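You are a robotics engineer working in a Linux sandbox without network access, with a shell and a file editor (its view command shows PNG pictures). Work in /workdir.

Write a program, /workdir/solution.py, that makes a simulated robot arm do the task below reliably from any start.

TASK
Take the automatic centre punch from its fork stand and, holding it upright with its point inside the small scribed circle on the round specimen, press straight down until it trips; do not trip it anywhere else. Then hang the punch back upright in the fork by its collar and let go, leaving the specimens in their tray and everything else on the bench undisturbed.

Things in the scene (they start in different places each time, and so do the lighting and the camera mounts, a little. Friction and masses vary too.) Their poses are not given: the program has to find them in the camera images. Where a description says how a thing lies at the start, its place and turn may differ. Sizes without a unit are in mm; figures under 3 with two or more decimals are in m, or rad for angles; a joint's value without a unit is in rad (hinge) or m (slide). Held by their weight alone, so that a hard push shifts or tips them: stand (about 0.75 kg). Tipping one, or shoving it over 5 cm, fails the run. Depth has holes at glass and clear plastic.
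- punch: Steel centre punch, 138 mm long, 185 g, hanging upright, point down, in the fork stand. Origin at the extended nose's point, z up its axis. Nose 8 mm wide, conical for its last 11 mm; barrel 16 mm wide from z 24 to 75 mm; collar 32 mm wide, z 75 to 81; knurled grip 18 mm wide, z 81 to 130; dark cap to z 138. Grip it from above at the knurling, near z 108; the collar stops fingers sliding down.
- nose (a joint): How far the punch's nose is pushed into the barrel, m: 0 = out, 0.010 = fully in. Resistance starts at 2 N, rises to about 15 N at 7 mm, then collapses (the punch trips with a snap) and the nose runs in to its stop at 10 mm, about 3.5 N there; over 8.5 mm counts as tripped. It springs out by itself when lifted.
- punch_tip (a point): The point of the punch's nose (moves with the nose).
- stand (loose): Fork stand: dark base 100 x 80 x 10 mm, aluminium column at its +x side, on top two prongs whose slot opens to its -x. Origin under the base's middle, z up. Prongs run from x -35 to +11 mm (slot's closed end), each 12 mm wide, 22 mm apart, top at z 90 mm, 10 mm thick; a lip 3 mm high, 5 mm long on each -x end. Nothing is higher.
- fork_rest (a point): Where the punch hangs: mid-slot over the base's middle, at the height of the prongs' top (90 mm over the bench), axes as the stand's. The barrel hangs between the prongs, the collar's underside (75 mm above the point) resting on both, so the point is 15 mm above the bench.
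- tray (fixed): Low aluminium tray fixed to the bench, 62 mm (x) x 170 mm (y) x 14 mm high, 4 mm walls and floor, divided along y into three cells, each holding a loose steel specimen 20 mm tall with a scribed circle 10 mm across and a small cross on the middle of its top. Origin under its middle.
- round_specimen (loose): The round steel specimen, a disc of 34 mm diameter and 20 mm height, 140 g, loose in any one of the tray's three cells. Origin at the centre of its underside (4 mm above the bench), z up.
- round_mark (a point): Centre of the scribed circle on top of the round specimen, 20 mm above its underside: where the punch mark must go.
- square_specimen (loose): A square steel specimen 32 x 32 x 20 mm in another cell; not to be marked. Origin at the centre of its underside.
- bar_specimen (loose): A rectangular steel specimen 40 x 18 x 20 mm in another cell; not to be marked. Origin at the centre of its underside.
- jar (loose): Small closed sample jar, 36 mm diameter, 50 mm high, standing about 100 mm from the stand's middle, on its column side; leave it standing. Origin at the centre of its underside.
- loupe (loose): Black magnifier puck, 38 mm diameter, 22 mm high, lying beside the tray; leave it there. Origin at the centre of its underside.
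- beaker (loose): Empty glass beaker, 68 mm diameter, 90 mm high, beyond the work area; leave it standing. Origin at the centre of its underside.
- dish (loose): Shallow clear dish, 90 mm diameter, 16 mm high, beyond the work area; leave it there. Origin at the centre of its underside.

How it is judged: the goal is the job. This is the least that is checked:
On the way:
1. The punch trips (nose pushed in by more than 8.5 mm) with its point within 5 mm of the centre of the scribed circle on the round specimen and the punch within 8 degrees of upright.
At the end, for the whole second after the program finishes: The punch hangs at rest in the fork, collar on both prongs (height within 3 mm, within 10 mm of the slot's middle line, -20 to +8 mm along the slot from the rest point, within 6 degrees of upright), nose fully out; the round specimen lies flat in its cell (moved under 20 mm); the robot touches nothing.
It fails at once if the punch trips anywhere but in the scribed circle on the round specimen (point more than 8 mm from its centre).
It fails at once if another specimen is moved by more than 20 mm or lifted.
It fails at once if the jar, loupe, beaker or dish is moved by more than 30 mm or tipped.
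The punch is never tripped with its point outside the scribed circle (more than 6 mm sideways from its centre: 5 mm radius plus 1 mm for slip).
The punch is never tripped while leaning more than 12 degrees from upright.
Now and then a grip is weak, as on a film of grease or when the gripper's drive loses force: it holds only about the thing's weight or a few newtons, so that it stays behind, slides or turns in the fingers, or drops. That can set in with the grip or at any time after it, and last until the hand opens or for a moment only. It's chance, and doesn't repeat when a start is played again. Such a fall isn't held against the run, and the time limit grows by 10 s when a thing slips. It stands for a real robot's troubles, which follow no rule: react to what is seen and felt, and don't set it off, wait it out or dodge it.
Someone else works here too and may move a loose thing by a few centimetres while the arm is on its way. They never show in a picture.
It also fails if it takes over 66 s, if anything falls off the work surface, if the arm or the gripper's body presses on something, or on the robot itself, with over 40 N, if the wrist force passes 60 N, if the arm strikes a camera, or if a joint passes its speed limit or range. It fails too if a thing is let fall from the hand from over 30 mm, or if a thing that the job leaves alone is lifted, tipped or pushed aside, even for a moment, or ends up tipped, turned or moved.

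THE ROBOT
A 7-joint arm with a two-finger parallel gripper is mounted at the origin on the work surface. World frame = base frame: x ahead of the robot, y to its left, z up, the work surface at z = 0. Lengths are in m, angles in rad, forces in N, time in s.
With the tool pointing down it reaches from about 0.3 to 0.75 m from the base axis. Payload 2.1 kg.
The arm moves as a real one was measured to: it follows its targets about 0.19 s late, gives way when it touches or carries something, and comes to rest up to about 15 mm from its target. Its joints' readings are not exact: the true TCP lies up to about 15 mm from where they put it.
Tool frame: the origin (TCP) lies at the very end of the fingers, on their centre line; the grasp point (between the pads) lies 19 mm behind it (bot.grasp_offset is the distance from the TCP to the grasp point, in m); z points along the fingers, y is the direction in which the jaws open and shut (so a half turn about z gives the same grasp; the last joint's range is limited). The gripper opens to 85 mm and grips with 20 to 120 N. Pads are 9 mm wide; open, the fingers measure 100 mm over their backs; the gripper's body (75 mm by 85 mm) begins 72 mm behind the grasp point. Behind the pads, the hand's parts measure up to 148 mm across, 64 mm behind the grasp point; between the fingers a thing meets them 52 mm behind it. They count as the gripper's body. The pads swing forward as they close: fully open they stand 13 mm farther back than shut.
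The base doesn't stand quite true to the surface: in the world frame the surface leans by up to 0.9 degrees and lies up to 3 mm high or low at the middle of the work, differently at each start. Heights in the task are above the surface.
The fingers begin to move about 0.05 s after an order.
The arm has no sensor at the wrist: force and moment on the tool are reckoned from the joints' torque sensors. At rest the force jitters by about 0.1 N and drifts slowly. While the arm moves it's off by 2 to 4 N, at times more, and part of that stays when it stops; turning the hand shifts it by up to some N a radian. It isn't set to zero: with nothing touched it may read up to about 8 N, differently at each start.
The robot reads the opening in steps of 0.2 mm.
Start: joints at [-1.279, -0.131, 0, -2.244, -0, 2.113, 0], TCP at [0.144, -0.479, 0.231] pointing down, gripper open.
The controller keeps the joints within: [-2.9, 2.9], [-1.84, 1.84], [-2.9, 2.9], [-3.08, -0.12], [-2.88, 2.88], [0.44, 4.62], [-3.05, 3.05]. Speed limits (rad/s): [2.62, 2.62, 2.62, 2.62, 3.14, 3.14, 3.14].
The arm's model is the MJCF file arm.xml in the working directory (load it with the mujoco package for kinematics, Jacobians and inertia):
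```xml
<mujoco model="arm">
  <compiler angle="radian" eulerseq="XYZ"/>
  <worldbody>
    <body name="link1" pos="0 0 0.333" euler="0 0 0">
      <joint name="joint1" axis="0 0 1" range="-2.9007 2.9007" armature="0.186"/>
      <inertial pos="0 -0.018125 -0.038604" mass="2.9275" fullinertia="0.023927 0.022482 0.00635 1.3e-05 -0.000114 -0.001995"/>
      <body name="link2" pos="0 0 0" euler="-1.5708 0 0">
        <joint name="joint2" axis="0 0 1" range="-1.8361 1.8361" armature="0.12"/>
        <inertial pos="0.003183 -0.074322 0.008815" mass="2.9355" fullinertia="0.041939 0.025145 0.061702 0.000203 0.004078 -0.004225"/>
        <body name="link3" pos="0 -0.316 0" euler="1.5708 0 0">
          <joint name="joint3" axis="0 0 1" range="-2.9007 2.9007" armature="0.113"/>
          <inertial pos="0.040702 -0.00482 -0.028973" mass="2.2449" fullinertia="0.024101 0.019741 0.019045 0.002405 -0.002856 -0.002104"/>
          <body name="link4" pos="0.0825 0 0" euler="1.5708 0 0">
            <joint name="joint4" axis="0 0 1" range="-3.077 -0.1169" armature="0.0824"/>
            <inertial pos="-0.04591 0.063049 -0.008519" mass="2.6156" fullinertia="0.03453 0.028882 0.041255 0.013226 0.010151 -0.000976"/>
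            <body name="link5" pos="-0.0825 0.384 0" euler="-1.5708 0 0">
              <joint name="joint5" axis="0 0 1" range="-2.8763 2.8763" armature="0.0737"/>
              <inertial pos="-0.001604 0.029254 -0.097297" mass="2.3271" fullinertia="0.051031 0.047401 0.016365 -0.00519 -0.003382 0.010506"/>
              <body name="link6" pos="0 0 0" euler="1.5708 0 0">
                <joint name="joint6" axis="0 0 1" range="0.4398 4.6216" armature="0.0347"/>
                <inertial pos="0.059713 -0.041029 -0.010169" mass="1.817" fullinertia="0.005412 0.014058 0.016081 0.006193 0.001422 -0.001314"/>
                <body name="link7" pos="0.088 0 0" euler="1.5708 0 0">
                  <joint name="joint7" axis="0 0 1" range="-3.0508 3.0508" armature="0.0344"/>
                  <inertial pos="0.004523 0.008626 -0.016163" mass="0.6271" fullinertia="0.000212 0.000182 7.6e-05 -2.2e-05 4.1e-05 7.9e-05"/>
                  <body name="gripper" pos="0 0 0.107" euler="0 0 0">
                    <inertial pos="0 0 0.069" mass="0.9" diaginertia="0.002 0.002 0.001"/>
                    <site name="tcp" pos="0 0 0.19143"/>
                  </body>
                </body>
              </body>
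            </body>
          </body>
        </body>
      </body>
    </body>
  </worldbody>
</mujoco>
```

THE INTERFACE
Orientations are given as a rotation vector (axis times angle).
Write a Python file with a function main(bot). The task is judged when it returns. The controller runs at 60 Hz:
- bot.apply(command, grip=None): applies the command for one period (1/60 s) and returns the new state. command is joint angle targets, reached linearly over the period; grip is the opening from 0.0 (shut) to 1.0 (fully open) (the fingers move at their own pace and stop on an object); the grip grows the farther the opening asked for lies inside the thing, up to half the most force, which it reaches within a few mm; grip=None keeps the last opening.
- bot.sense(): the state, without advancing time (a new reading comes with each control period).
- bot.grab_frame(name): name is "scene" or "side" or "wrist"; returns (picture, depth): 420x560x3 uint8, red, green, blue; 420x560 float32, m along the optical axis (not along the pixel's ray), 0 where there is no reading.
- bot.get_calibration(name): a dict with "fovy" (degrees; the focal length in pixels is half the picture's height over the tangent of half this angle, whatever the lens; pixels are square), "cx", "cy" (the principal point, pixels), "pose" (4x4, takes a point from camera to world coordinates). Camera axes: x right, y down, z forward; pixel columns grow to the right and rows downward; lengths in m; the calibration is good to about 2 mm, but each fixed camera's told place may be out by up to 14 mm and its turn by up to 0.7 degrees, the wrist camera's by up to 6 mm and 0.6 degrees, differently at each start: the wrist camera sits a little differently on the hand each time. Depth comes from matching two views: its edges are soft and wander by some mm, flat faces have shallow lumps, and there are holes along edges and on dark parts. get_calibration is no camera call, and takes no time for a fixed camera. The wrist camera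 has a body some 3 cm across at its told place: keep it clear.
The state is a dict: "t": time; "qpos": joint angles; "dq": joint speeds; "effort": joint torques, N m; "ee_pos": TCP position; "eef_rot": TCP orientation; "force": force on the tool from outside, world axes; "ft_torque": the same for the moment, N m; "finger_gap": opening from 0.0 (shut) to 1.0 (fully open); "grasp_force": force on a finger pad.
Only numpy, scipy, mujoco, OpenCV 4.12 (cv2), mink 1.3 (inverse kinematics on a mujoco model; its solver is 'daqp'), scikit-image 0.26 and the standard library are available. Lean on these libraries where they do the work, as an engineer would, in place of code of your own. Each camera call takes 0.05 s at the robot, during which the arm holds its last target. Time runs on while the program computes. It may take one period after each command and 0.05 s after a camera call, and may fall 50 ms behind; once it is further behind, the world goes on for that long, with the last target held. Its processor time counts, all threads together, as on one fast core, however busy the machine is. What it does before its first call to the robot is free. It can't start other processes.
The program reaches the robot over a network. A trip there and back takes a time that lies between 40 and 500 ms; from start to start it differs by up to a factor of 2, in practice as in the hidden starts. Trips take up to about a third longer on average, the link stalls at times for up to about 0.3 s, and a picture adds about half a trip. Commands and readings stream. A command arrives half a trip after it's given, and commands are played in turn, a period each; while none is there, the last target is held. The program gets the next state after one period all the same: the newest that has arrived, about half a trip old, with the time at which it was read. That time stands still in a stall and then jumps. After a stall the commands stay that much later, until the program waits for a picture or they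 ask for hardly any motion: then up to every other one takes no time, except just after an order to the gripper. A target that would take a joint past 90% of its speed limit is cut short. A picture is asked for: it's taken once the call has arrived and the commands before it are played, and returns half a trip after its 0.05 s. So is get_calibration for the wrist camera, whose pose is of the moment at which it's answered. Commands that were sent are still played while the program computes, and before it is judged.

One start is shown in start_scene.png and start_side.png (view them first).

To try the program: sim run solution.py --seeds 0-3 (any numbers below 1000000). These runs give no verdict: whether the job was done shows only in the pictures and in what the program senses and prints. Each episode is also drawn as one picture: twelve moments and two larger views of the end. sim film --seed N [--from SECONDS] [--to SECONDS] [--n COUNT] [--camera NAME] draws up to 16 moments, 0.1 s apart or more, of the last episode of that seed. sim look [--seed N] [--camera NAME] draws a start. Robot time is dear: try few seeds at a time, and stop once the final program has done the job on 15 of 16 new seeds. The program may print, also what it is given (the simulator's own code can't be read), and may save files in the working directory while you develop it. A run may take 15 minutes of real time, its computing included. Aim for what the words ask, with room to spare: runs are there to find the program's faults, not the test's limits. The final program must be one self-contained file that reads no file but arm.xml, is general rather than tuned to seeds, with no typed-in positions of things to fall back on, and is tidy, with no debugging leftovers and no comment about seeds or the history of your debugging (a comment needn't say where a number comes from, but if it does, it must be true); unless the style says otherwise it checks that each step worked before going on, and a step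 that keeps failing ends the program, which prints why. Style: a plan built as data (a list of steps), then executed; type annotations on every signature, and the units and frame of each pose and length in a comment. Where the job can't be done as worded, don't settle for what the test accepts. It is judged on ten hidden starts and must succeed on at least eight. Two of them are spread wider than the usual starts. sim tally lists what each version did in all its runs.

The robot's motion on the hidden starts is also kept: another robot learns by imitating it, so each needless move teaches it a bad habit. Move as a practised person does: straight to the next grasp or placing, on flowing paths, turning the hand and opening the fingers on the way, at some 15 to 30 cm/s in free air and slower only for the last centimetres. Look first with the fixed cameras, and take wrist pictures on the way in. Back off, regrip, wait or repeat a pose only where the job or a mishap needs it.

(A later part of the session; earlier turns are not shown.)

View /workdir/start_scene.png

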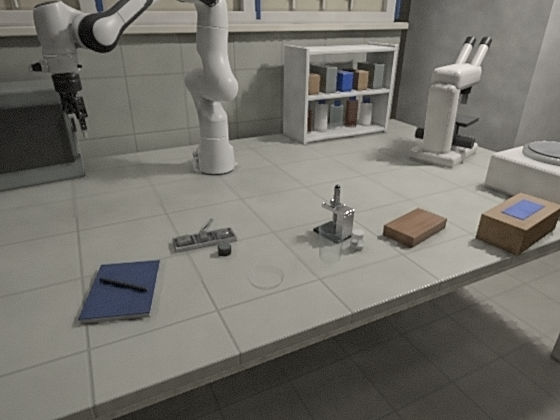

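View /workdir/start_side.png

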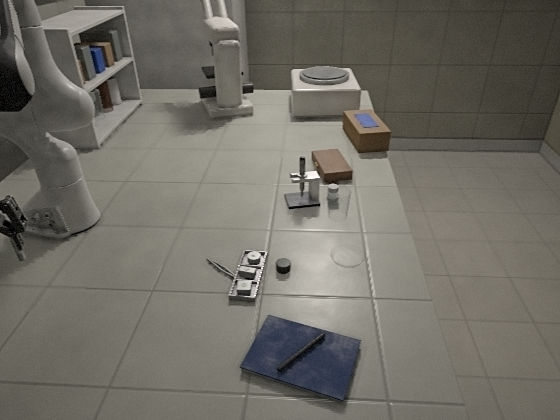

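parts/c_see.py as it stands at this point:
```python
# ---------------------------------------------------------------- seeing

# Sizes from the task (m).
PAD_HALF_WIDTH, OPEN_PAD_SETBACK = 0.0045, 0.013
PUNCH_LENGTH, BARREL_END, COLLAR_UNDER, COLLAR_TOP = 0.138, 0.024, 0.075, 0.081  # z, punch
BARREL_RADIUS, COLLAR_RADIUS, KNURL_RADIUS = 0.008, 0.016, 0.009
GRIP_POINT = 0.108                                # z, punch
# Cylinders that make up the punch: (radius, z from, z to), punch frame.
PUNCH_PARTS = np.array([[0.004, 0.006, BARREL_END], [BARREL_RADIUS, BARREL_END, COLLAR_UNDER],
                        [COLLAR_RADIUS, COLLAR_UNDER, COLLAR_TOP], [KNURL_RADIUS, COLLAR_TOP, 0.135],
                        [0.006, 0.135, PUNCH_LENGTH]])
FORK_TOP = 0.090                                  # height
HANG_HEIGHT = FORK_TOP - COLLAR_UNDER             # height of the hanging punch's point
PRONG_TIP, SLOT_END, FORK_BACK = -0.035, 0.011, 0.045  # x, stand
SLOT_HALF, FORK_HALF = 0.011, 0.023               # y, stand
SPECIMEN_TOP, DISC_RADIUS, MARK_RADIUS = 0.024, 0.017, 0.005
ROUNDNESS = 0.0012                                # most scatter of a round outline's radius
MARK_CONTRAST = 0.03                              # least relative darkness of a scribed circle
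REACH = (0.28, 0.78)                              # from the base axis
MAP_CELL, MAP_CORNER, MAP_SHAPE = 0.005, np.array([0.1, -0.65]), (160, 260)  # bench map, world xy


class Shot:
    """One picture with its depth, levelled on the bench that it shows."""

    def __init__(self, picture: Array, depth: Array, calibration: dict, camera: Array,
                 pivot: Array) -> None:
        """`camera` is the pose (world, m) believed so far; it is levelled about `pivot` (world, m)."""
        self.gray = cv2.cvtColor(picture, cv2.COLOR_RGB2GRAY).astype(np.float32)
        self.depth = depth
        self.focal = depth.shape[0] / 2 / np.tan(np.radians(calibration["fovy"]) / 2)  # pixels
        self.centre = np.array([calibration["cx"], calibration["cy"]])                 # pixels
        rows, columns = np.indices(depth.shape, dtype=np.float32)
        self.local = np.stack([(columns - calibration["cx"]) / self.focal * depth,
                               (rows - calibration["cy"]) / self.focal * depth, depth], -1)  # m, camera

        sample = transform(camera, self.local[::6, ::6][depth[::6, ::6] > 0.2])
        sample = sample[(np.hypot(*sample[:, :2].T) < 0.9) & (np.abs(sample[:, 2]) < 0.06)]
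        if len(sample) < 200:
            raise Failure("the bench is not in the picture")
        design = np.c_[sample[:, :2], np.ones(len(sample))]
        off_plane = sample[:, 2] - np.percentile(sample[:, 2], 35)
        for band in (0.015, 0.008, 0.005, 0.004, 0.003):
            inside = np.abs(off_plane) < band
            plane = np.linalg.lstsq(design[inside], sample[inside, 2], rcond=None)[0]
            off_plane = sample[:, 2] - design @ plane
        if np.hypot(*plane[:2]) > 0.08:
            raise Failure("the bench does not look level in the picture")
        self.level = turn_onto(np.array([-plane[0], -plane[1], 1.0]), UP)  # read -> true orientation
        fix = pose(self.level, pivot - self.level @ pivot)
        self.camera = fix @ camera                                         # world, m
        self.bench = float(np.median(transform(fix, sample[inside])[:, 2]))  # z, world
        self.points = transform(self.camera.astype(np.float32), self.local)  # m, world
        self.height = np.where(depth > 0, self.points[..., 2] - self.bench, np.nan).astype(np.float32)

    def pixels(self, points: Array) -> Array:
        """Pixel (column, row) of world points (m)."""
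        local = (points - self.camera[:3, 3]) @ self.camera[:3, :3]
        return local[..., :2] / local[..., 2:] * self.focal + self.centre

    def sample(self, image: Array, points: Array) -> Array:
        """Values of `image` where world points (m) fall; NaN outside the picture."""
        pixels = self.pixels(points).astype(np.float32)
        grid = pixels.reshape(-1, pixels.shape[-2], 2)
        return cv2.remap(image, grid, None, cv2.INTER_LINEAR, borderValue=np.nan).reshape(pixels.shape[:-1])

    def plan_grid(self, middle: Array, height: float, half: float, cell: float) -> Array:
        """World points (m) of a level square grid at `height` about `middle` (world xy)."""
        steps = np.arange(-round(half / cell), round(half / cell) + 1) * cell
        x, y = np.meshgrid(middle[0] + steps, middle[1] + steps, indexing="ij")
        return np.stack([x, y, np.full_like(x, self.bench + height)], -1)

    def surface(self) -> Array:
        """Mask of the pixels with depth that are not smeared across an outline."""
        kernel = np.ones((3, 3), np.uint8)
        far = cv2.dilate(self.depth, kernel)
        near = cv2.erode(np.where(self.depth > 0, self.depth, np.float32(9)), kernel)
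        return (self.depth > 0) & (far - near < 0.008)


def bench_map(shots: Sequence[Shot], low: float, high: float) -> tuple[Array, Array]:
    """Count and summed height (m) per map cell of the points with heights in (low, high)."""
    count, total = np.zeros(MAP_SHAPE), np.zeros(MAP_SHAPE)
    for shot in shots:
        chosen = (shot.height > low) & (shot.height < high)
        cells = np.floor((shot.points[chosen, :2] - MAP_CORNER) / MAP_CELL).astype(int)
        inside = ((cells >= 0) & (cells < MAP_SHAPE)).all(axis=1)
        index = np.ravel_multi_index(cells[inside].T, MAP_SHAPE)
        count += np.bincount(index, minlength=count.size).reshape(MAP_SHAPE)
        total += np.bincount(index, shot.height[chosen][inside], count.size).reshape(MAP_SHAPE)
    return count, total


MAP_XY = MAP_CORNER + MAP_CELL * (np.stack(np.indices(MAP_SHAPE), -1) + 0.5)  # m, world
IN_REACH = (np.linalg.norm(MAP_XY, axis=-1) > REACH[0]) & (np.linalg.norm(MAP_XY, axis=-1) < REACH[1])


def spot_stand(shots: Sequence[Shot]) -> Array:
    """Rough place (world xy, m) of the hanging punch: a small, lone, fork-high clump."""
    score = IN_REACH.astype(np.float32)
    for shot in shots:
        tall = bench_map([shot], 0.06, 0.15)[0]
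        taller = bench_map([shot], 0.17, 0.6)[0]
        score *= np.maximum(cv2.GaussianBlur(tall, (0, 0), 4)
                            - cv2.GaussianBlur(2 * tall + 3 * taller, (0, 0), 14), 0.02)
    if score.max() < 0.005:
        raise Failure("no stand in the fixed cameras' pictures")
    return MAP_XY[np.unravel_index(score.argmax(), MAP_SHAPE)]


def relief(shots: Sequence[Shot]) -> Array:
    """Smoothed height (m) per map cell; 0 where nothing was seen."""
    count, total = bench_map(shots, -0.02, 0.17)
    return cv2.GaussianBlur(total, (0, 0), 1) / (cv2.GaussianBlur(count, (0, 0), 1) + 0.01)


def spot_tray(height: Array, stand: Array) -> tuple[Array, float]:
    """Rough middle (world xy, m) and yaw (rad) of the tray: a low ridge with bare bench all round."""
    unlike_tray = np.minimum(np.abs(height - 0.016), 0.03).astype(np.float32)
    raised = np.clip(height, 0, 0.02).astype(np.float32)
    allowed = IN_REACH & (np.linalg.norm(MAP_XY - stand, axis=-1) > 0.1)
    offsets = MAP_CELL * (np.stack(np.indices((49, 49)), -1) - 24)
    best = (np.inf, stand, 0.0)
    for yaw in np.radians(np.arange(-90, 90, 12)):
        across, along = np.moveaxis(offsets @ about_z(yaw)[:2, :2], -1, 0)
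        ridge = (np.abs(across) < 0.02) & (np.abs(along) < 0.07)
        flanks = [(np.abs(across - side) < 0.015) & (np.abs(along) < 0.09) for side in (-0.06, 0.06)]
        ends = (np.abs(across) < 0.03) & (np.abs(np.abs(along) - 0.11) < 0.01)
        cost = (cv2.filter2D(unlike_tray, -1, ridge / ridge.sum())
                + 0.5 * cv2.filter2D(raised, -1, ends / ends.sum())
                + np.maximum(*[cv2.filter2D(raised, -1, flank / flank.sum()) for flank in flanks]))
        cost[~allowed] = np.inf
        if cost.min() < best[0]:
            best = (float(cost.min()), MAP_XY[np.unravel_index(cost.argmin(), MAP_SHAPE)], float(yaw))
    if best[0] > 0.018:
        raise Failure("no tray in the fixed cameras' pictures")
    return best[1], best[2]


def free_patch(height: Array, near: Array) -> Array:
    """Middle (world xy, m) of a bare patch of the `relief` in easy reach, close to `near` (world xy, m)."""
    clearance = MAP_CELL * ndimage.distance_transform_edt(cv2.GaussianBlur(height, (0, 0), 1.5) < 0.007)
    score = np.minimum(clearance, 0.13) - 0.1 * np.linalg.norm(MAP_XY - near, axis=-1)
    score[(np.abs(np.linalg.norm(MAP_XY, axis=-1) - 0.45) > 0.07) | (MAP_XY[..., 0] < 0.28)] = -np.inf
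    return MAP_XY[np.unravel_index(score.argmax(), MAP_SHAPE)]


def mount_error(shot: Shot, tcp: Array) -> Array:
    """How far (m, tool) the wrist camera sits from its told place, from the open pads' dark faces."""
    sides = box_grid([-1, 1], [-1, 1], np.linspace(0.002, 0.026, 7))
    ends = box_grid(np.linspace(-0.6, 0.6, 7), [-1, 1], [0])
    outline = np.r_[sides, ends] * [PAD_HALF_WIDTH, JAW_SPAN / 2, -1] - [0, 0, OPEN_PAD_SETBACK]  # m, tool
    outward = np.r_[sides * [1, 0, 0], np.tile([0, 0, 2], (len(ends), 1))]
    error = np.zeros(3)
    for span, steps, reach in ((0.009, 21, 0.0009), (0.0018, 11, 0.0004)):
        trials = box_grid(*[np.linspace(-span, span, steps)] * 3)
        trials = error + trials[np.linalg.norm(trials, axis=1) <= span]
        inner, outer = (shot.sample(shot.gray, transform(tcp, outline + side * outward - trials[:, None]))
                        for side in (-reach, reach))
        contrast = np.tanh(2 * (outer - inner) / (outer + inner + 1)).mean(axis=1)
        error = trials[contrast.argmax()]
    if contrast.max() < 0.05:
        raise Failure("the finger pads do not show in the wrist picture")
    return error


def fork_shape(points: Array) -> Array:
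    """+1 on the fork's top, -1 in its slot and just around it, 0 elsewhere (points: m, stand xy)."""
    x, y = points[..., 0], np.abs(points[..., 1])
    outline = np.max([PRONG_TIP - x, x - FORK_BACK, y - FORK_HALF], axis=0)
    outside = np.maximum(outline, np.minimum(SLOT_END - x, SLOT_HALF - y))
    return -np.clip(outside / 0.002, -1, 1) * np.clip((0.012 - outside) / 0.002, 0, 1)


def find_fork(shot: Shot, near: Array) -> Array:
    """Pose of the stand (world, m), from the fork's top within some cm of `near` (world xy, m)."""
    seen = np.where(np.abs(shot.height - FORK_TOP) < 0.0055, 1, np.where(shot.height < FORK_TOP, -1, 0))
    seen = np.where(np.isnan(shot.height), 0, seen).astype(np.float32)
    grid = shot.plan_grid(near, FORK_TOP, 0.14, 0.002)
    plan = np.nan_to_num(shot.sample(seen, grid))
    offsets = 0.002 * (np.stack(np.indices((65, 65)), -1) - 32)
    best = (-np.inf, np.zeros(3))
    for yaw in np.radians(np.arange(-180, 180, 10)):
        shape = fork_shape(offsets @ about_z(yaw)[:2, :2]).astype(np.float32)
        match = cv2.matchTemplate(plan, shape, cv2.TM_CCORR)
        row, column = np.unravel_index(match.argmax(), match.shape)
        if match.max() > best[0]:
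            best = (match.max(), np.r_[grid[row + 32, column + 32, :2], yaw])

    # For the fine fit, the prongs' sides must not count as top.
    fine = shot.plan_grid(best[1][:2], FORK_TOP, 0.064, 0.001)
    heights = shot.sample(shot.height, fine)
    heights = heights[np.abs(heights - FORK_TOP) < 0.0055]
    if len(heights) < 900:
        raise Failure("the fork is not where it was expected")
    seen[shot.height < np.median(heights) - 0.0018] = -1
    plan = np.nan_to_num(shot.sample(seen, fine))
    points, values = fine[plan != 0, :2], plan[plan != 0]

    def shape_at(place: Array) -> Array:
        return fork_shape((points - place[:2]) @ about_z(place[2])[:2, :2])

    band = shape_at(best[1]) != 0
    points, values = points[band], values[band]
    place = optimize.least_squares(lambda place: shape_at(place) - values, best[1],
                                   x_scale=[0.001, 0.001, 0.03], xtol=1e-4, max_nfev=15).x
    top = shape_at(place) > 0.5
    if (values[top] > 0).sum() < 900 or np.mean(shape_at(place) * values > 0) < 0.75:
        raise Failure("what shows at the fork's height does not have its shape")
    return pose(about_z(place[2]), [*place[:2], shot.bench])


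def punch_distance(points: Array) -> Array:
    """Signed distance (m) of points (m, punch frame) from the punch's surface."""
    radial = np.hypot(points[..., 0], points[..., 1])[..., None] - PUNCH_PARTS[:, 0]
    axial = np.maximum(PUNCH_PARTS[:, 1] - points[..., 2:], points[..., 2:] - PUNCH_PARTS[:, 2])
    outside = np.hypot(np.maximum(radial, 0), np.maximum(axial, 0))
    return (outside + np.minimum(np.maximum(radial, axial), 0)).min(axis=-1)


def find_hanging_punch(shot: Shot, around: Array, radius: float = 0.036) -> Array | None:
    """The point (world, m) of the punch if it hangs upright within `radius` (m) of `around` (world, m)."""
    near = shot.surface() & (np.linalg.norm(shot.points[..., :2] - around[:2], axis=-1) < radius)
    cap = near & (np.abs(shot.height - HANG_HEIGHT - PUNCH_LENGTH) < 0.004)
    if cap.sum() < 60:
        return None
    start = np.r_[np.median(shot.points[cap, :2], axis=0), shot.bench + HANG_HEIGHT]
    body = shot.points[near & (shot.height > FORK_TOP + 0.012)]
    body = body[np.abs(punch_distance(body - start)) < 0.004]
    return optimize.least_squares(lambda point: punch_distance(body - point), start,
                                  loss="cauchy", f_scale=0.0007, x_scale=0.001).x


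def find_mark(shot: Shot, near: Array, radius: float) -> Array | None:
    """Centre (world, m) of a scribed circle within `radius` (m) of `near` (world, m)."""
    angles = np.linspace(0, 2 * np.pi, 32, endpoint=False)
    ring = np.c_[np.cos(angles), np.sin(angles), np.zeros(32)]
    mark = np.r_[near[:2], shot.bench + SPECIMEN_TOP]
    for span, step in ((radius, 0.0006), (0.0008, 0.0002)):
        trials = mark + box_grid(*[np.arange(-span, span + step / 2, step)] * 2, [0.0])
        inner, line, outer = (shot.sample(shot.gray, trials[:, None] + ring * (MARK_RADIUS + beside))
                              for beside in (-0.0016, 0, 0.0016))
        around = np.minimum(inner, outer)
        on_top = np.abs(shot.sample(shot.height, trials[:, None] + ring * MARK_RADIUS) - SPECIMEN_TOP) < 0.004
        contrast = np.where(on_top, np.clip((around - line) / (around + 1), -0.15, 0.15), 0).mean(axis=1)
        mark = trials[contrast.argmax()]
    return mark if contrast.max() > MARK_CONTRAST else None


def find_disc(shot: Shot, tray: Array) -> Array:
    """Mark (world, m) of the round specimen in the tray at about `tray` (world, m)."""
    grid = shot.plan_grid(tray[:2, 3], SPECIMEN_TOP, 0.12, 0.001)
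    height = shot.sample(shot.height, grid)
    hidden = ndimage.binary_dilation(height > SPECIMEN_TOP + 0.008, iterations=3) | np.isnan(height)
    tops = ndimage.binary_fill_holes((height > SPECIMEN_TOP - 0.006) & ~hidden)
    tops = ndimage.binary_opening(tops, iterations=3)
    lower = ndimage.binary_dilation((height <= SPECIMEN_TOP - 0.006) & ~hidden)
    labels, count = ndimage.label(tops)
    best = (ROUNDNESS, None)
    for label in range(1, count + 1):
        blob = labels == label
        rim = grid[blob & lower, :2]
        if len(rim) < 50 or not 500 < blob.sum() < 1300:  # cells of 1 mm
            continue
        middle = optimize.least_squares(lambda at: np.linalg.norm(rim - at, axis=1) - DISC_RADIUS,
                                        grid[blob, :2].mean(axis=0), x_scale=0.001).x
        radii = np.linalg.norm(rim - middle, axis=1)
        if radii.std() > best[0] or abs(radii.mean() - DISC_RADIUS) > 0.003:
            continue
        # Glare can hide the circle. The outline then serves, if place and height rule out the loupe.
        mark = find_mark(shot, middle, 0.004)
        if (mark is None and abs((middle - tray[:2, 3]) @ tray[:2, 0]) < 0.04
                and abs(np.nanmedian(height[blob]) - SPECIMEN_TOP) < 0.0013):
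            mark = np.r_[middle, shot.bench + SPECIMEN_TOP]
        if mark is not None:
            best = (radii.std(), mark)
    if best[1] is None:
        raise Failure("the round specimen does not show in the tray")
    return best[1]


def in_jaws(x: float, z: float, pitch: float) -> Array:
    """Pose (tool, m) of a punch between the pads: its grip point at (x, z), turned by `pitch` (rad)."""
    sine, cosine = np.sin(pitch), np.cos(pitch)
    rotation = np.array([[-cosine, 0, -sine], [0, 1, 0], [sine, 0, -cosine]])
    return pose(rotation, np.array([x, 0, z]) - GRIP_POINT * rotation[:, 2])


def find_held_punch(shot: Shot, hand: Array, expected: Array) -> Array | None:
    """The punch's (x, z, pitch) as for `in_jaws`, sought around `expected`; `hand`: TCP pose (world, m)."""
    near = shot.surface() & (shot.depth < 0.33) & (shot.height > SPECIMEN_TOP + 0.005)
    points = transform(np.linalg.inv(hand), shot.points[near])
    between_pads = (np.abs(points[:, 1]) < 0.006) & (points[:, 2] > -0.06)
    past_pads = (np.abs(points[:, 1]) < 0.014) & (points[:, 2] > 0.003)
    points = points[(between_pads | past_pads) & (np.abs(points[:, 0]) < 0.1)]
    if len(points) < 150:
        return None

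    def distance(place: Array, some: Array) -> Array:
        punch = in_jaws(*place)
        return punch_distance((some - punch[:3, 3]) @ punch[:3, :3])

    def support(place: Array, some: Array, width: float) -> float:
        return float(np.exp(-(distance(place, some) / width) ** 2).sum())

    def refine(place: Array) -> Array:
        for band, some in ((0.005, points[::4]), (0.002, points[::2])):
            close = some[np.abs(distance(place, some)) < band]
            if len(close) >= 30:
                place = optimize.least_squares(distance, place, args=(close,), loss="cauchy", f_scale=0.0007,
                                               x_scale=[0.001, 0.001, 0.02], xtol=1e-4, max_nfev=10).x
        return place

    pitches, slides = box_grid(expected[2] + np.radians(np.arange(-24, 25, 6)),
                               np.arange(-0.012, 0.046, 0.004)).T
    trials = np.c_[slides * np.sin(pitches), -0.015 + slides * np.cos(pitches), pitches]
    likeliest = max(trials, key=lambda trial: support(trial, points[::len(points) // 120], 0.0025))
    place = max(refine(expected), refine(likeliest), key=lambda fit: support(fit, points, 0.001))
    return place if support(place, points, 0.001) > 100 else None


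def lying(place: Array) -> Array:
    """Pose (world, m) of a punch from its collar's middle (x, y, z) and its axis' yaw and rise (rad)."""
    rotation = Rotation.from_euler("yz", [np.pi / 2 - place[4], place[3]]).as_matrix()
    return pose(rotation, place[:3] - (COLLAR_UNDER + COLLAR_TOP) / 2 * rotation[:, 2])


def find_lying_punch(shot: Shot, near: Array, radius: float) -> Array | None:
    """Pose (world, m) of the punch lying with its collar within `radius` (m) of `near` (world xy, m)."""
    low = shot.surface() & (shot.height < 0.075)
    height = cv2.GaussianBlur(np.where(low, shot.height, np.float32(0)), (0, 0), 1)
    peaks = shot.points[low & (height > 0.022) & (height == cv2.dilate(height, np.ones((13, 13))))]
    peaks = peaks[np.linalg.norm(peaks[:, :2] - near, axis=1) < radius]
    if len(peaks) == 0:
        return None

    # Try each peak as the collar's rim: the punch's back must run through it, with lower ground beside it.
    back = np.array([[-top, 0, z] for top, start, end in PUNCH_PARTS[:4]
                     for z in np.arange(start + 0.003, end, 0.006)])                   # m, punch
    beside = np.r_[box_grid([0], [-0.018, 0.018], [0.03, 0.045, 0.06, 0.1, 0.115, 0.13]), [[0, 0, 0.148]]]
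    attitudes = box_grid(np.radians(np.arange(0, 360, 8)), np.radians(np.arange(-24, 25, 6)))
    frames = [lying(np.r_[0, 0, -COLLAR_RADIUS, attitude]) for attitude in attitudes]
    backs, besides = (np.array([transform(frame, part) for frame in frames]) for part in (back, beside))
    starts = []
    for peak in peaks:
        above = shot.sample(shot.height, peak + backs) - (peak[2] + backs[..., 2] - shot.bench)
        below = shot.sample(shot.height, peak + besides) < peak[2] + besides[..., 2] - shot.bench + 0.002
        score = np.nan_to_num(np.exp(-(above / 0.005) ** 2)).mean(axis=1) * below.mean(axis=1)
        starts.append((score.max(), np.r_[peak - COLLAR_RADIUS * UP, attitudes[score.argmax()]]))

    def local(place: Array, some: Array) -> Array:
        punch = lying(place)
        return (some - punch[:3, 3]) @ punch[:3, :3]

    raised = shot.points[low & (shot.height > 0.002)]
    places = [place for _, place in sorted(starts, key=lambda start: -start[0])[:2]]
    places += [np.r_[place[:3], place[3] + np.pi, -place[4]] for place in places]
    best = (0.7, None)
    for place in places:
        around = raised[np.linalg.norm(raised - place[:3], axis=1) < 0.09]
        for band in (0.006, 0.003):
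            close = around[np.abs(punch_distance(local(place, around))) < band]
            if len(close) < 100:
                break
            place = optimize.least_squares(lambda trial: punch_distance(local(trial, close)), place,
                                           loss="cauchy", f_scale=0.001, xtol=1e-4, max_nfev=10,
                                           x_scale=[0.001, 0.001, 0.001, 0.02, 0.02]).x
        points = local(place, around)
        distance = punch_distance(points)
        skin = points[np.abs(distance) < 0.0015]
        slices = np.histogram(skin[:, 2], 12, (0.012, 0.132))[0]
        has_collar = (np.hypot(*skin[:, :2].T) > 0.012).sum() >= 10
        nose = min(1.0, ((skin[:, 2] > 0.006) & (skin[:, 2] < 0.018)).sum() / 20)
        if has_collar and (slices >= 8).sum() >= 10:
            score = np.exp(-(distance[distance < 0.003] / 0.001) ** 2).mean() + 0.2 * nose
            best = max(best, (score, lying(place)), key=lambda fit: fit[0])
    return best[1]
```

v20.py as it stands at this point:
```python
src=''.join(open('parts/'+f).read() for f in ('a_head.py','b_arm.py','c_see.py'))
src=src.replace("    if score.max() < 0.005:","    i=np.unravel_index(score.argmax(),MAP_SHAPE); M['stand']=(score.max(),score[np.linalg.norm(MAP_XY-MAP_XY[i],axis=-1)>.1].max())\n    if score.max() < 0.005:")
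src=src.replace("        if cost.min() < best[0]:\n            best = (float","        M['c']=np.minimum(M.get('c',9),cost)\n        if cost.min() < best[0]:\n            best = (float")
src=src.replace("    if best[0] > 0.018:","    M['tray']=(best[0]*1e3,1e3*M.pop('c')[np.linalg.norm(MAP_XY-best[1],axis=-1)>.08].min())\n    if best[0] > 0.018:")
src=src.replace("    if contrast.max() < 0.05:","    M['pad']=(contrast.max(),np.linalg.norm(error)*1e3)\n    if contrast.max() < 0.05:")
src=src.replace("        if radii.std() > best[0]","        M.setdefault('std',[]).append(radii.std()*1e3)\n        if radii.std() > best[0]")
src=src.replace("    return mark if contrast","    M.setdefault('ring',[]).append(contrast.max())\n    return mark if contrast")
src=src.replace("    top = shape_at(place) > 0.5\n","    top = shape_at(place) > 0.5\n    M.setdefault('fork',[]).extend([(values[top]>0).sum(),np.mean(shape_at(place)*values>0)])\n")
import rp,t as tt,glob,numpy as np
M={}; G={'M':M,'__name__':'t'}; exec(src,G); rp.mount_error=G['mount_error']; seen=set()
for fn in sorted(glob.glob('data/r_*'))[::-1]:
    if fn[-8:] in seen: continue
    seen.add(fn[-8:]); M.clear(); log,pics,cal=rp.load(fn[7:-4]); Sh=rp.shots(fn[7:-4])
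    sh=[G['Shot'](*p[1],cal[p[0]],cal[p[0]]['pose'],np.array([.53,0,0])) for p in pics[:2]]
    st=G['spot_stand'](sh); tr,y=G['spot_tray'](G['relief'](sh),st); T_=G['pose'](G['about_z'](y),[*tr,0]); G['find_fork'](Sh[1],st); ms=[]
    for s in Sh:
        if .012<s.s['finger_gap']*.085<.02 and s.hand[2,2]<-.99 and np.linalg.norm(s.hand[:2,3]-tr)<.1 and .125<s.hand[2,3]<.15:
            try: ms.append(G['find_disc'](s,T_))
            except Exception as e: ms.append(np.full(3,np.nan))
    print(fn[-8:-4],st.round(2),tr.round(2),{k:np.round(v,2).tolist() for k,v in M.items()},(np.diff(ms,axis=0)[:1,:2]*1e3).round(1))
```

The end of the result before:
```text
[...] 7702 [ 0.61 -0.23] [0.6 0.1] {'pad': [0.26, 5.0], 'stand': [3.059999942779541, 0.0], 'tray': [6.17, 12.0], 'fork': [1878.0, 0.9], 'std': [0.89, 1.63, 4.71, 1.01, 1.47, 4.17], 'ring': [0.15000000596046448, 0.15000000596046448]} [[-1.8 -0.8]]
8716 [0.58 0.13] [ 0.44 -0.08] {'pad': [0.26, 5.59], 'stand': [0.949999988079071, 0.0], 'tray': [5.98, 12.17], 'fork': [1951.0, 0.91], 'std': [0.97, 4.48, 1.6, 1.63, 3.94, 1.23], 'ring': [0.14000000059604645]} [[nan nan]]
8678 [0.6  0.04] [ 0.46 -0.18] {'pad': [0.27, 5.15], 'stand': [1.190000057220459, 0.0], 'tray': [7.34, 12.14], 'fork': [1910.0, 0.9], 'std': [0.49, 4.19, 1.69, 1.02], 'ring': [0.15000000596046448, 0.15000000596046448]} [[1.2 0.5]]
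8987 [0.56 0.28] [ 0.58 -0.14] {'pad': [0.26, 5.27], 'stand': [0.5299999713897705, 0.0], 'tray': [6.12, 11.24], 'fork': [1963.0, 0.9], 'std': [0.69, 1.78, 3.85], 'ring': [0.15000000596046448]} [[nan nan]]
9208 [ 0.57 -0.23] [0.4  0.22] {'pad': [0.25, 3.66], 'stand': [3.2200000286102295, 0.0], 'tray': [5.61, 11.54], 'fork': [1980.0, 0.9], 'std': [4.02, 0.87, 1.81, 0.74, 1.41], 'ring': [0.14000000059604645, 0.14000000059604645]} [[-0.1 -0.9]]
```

```bash
cd /workdir; python - <<'E'
def sub(s,a,b):
    assert a in s,a
    return s.replace(a,b)
s=open('parts/c_see.py').read()
s=sub(s,'''        if radii.std() > best[0] or abs(radii.mean() - DISC_RADIUS) > 0.003:
            continue
''','''        # The square's corners make the radius rise and fall four times around the outline.
        angles = np.arctan2(*(rim - middle).T)
        waves = np.transpose([wave(n * angles) for n in (4, 1, 0) for wave in (np.cos, np.sin)])
        corners = np.hypot(*np.linalg.lstsq(waves, radii, rcond=None)[0][:2])
        if corners > best[0] or radii.std() > 0.002 or abs(radii.mean() - DISC_RADIUS) > 0.003:
            continue
''')
s=sub(s,"best = (radii.std(), mark)","best = (corners, mark)")
open('parts/c_see.py','w').write(s)
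s=open('v20.py').read()
s=s.replace('"        if radii.std() > best[0]","        M.setdefault(\'std\',[]).append(radii.std()*1e3)\\n        if radii.std() > best[0]"','"        if corners > best[0]","        radii.std()<.002 and M.setdefault(\'std\',[]).append((corners*1e3,radii.mean()*1e3))\\n        if corners > best[0]"').replace("for k,v in M.items()","for k,v in M.items() if k=='std'")
open('v20.py','w').write(s)
E
python v20.py
```

```text
8848 [ 0.51 -0.24] [0.63 0.12] {'std': [[1.88, 17.75], [0.18, 16.09], [0.04, 16.34]]} [[ 0.4 -0.9]]
7555 [ 0.62 -0.18] [0.53 0.16] {'std': [[2.29, 17.41], [0.61, 16.27], [0.29, 16.14]]} [[-0.2 -0.3]]
8526 [0.48 0.11] [ 0.43 -0.12] {'std': [[2.21, 16.76], [0.7, 16.32], [1.69, 16.41], [0.47, 16.35], [0.3, 17.03]]} [[-0.9 -0.9]]
8347 [ 0.5  -0.11] [0.58 0.32] {'std': [[1.97, 17.13], [0.42, 15.7], [0.03, 15.71]]} [[ 0.5 -0.9]]
8769 [ 0.42 -0.2 ] [0.38 0.24] {'std': [[2.0, 17.12], [0.14, 16.31], [0.62, 16.11]]} [[-0.6 -0.8]]
8174 [0.43 0.29] [ 0.5  -0.29] {'std': [[1.58, 16.82], [0.35, 16.15], [2.06, 16.38], [0.45, 16.18]]} [[-1.1 -1.2]]
8576 [ 0.56 -0.24] [0.48 0.1 ] {'std': [[2.77, 16.91], [0.64, 16.23]]} []
6676 [ 0.5  -0.11] [0.43 0.13] {'std': [[0.33, 16.15], [2.28, 17.3], [0.27, 15.96], [2.13, 16.52]]} [[-0.4  0.4]]
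7607 [0.56 0.23] [ 0.61 -0.09] {'std': [[0.1, 16.02], [2.24, 17.03], [0.47, 16.13], [2.3, 16.42]]} [[-0.6 -1.7]]
8517 [0.53 0.08] [ 0.56 -0.17] {'std': [[2.11, 17.13], [0.23, 16.33], [2.15, 16.86], [0.53, 16.2]]} [[-1.  -2.2]]
8665 [ 0.51 -0.23] [0.52 0.06] {'std': [[0.2, 16.15], [1.98, 16.88], [0.52, 16.14], [2.09, 16.32]]} [[-0.3  0.4]]
6506 [0.66 0.12] [ 0.5  -0.12] {'std': [[0.19, 16.1], [1.86, 17.12], [0.54, 16.11]]} [[ 0.6 -2.1]]
1762 [ 0.58 -0.26] [0.51 0.25] {'std': [[2.35, 16.98], [0.28, 16.18], [1.98, 16.97], [0.85, 16.04]]} [[ 0.4 -1. ]]
9727 [0.47 0.14] [ 0.54 -0.15] {'std': [[2.1, 17.17], [0.63, 16.64], [1.85, 16.46], [0.44, 15.97]]} [[-0.6 -1.9]]
7702 [ 0.61 -0.23] [0.6 0.1] {'std': [[0.13, 16.86], [2.17, 18.09], [0.34, 16.04], [2.03, 16.49]]} [[-1.8 -0.8]]
8716 [0.58 0.13] [ 0.44 -0.08] {'std': [[0.21, 16.56], [1.99, 16.52], [0.65, 15.71], [1.5, 16.5]]} [[-0.7 -0.9]]
8678 [0.6  0.04] [ 0.46 -0.18] {'std': [[0.16, 15.41], [2.2, 16.7], [0.32, 15.89]]} [[1.2 0.5]]
8987 [0.56 0.28] [ 0.58 -0.14] {'std': [[0.55, 15.8], [2.36, 17.22]]} [[nan nan]]
9208 [ 0.57 -0.23] [0.4  0.22] {'std': [[0.27, 15.66], [2.21, 17.56], [0.19, 16.28], [1.96, 16.58]]} [[-0.1 -0.9]]
```

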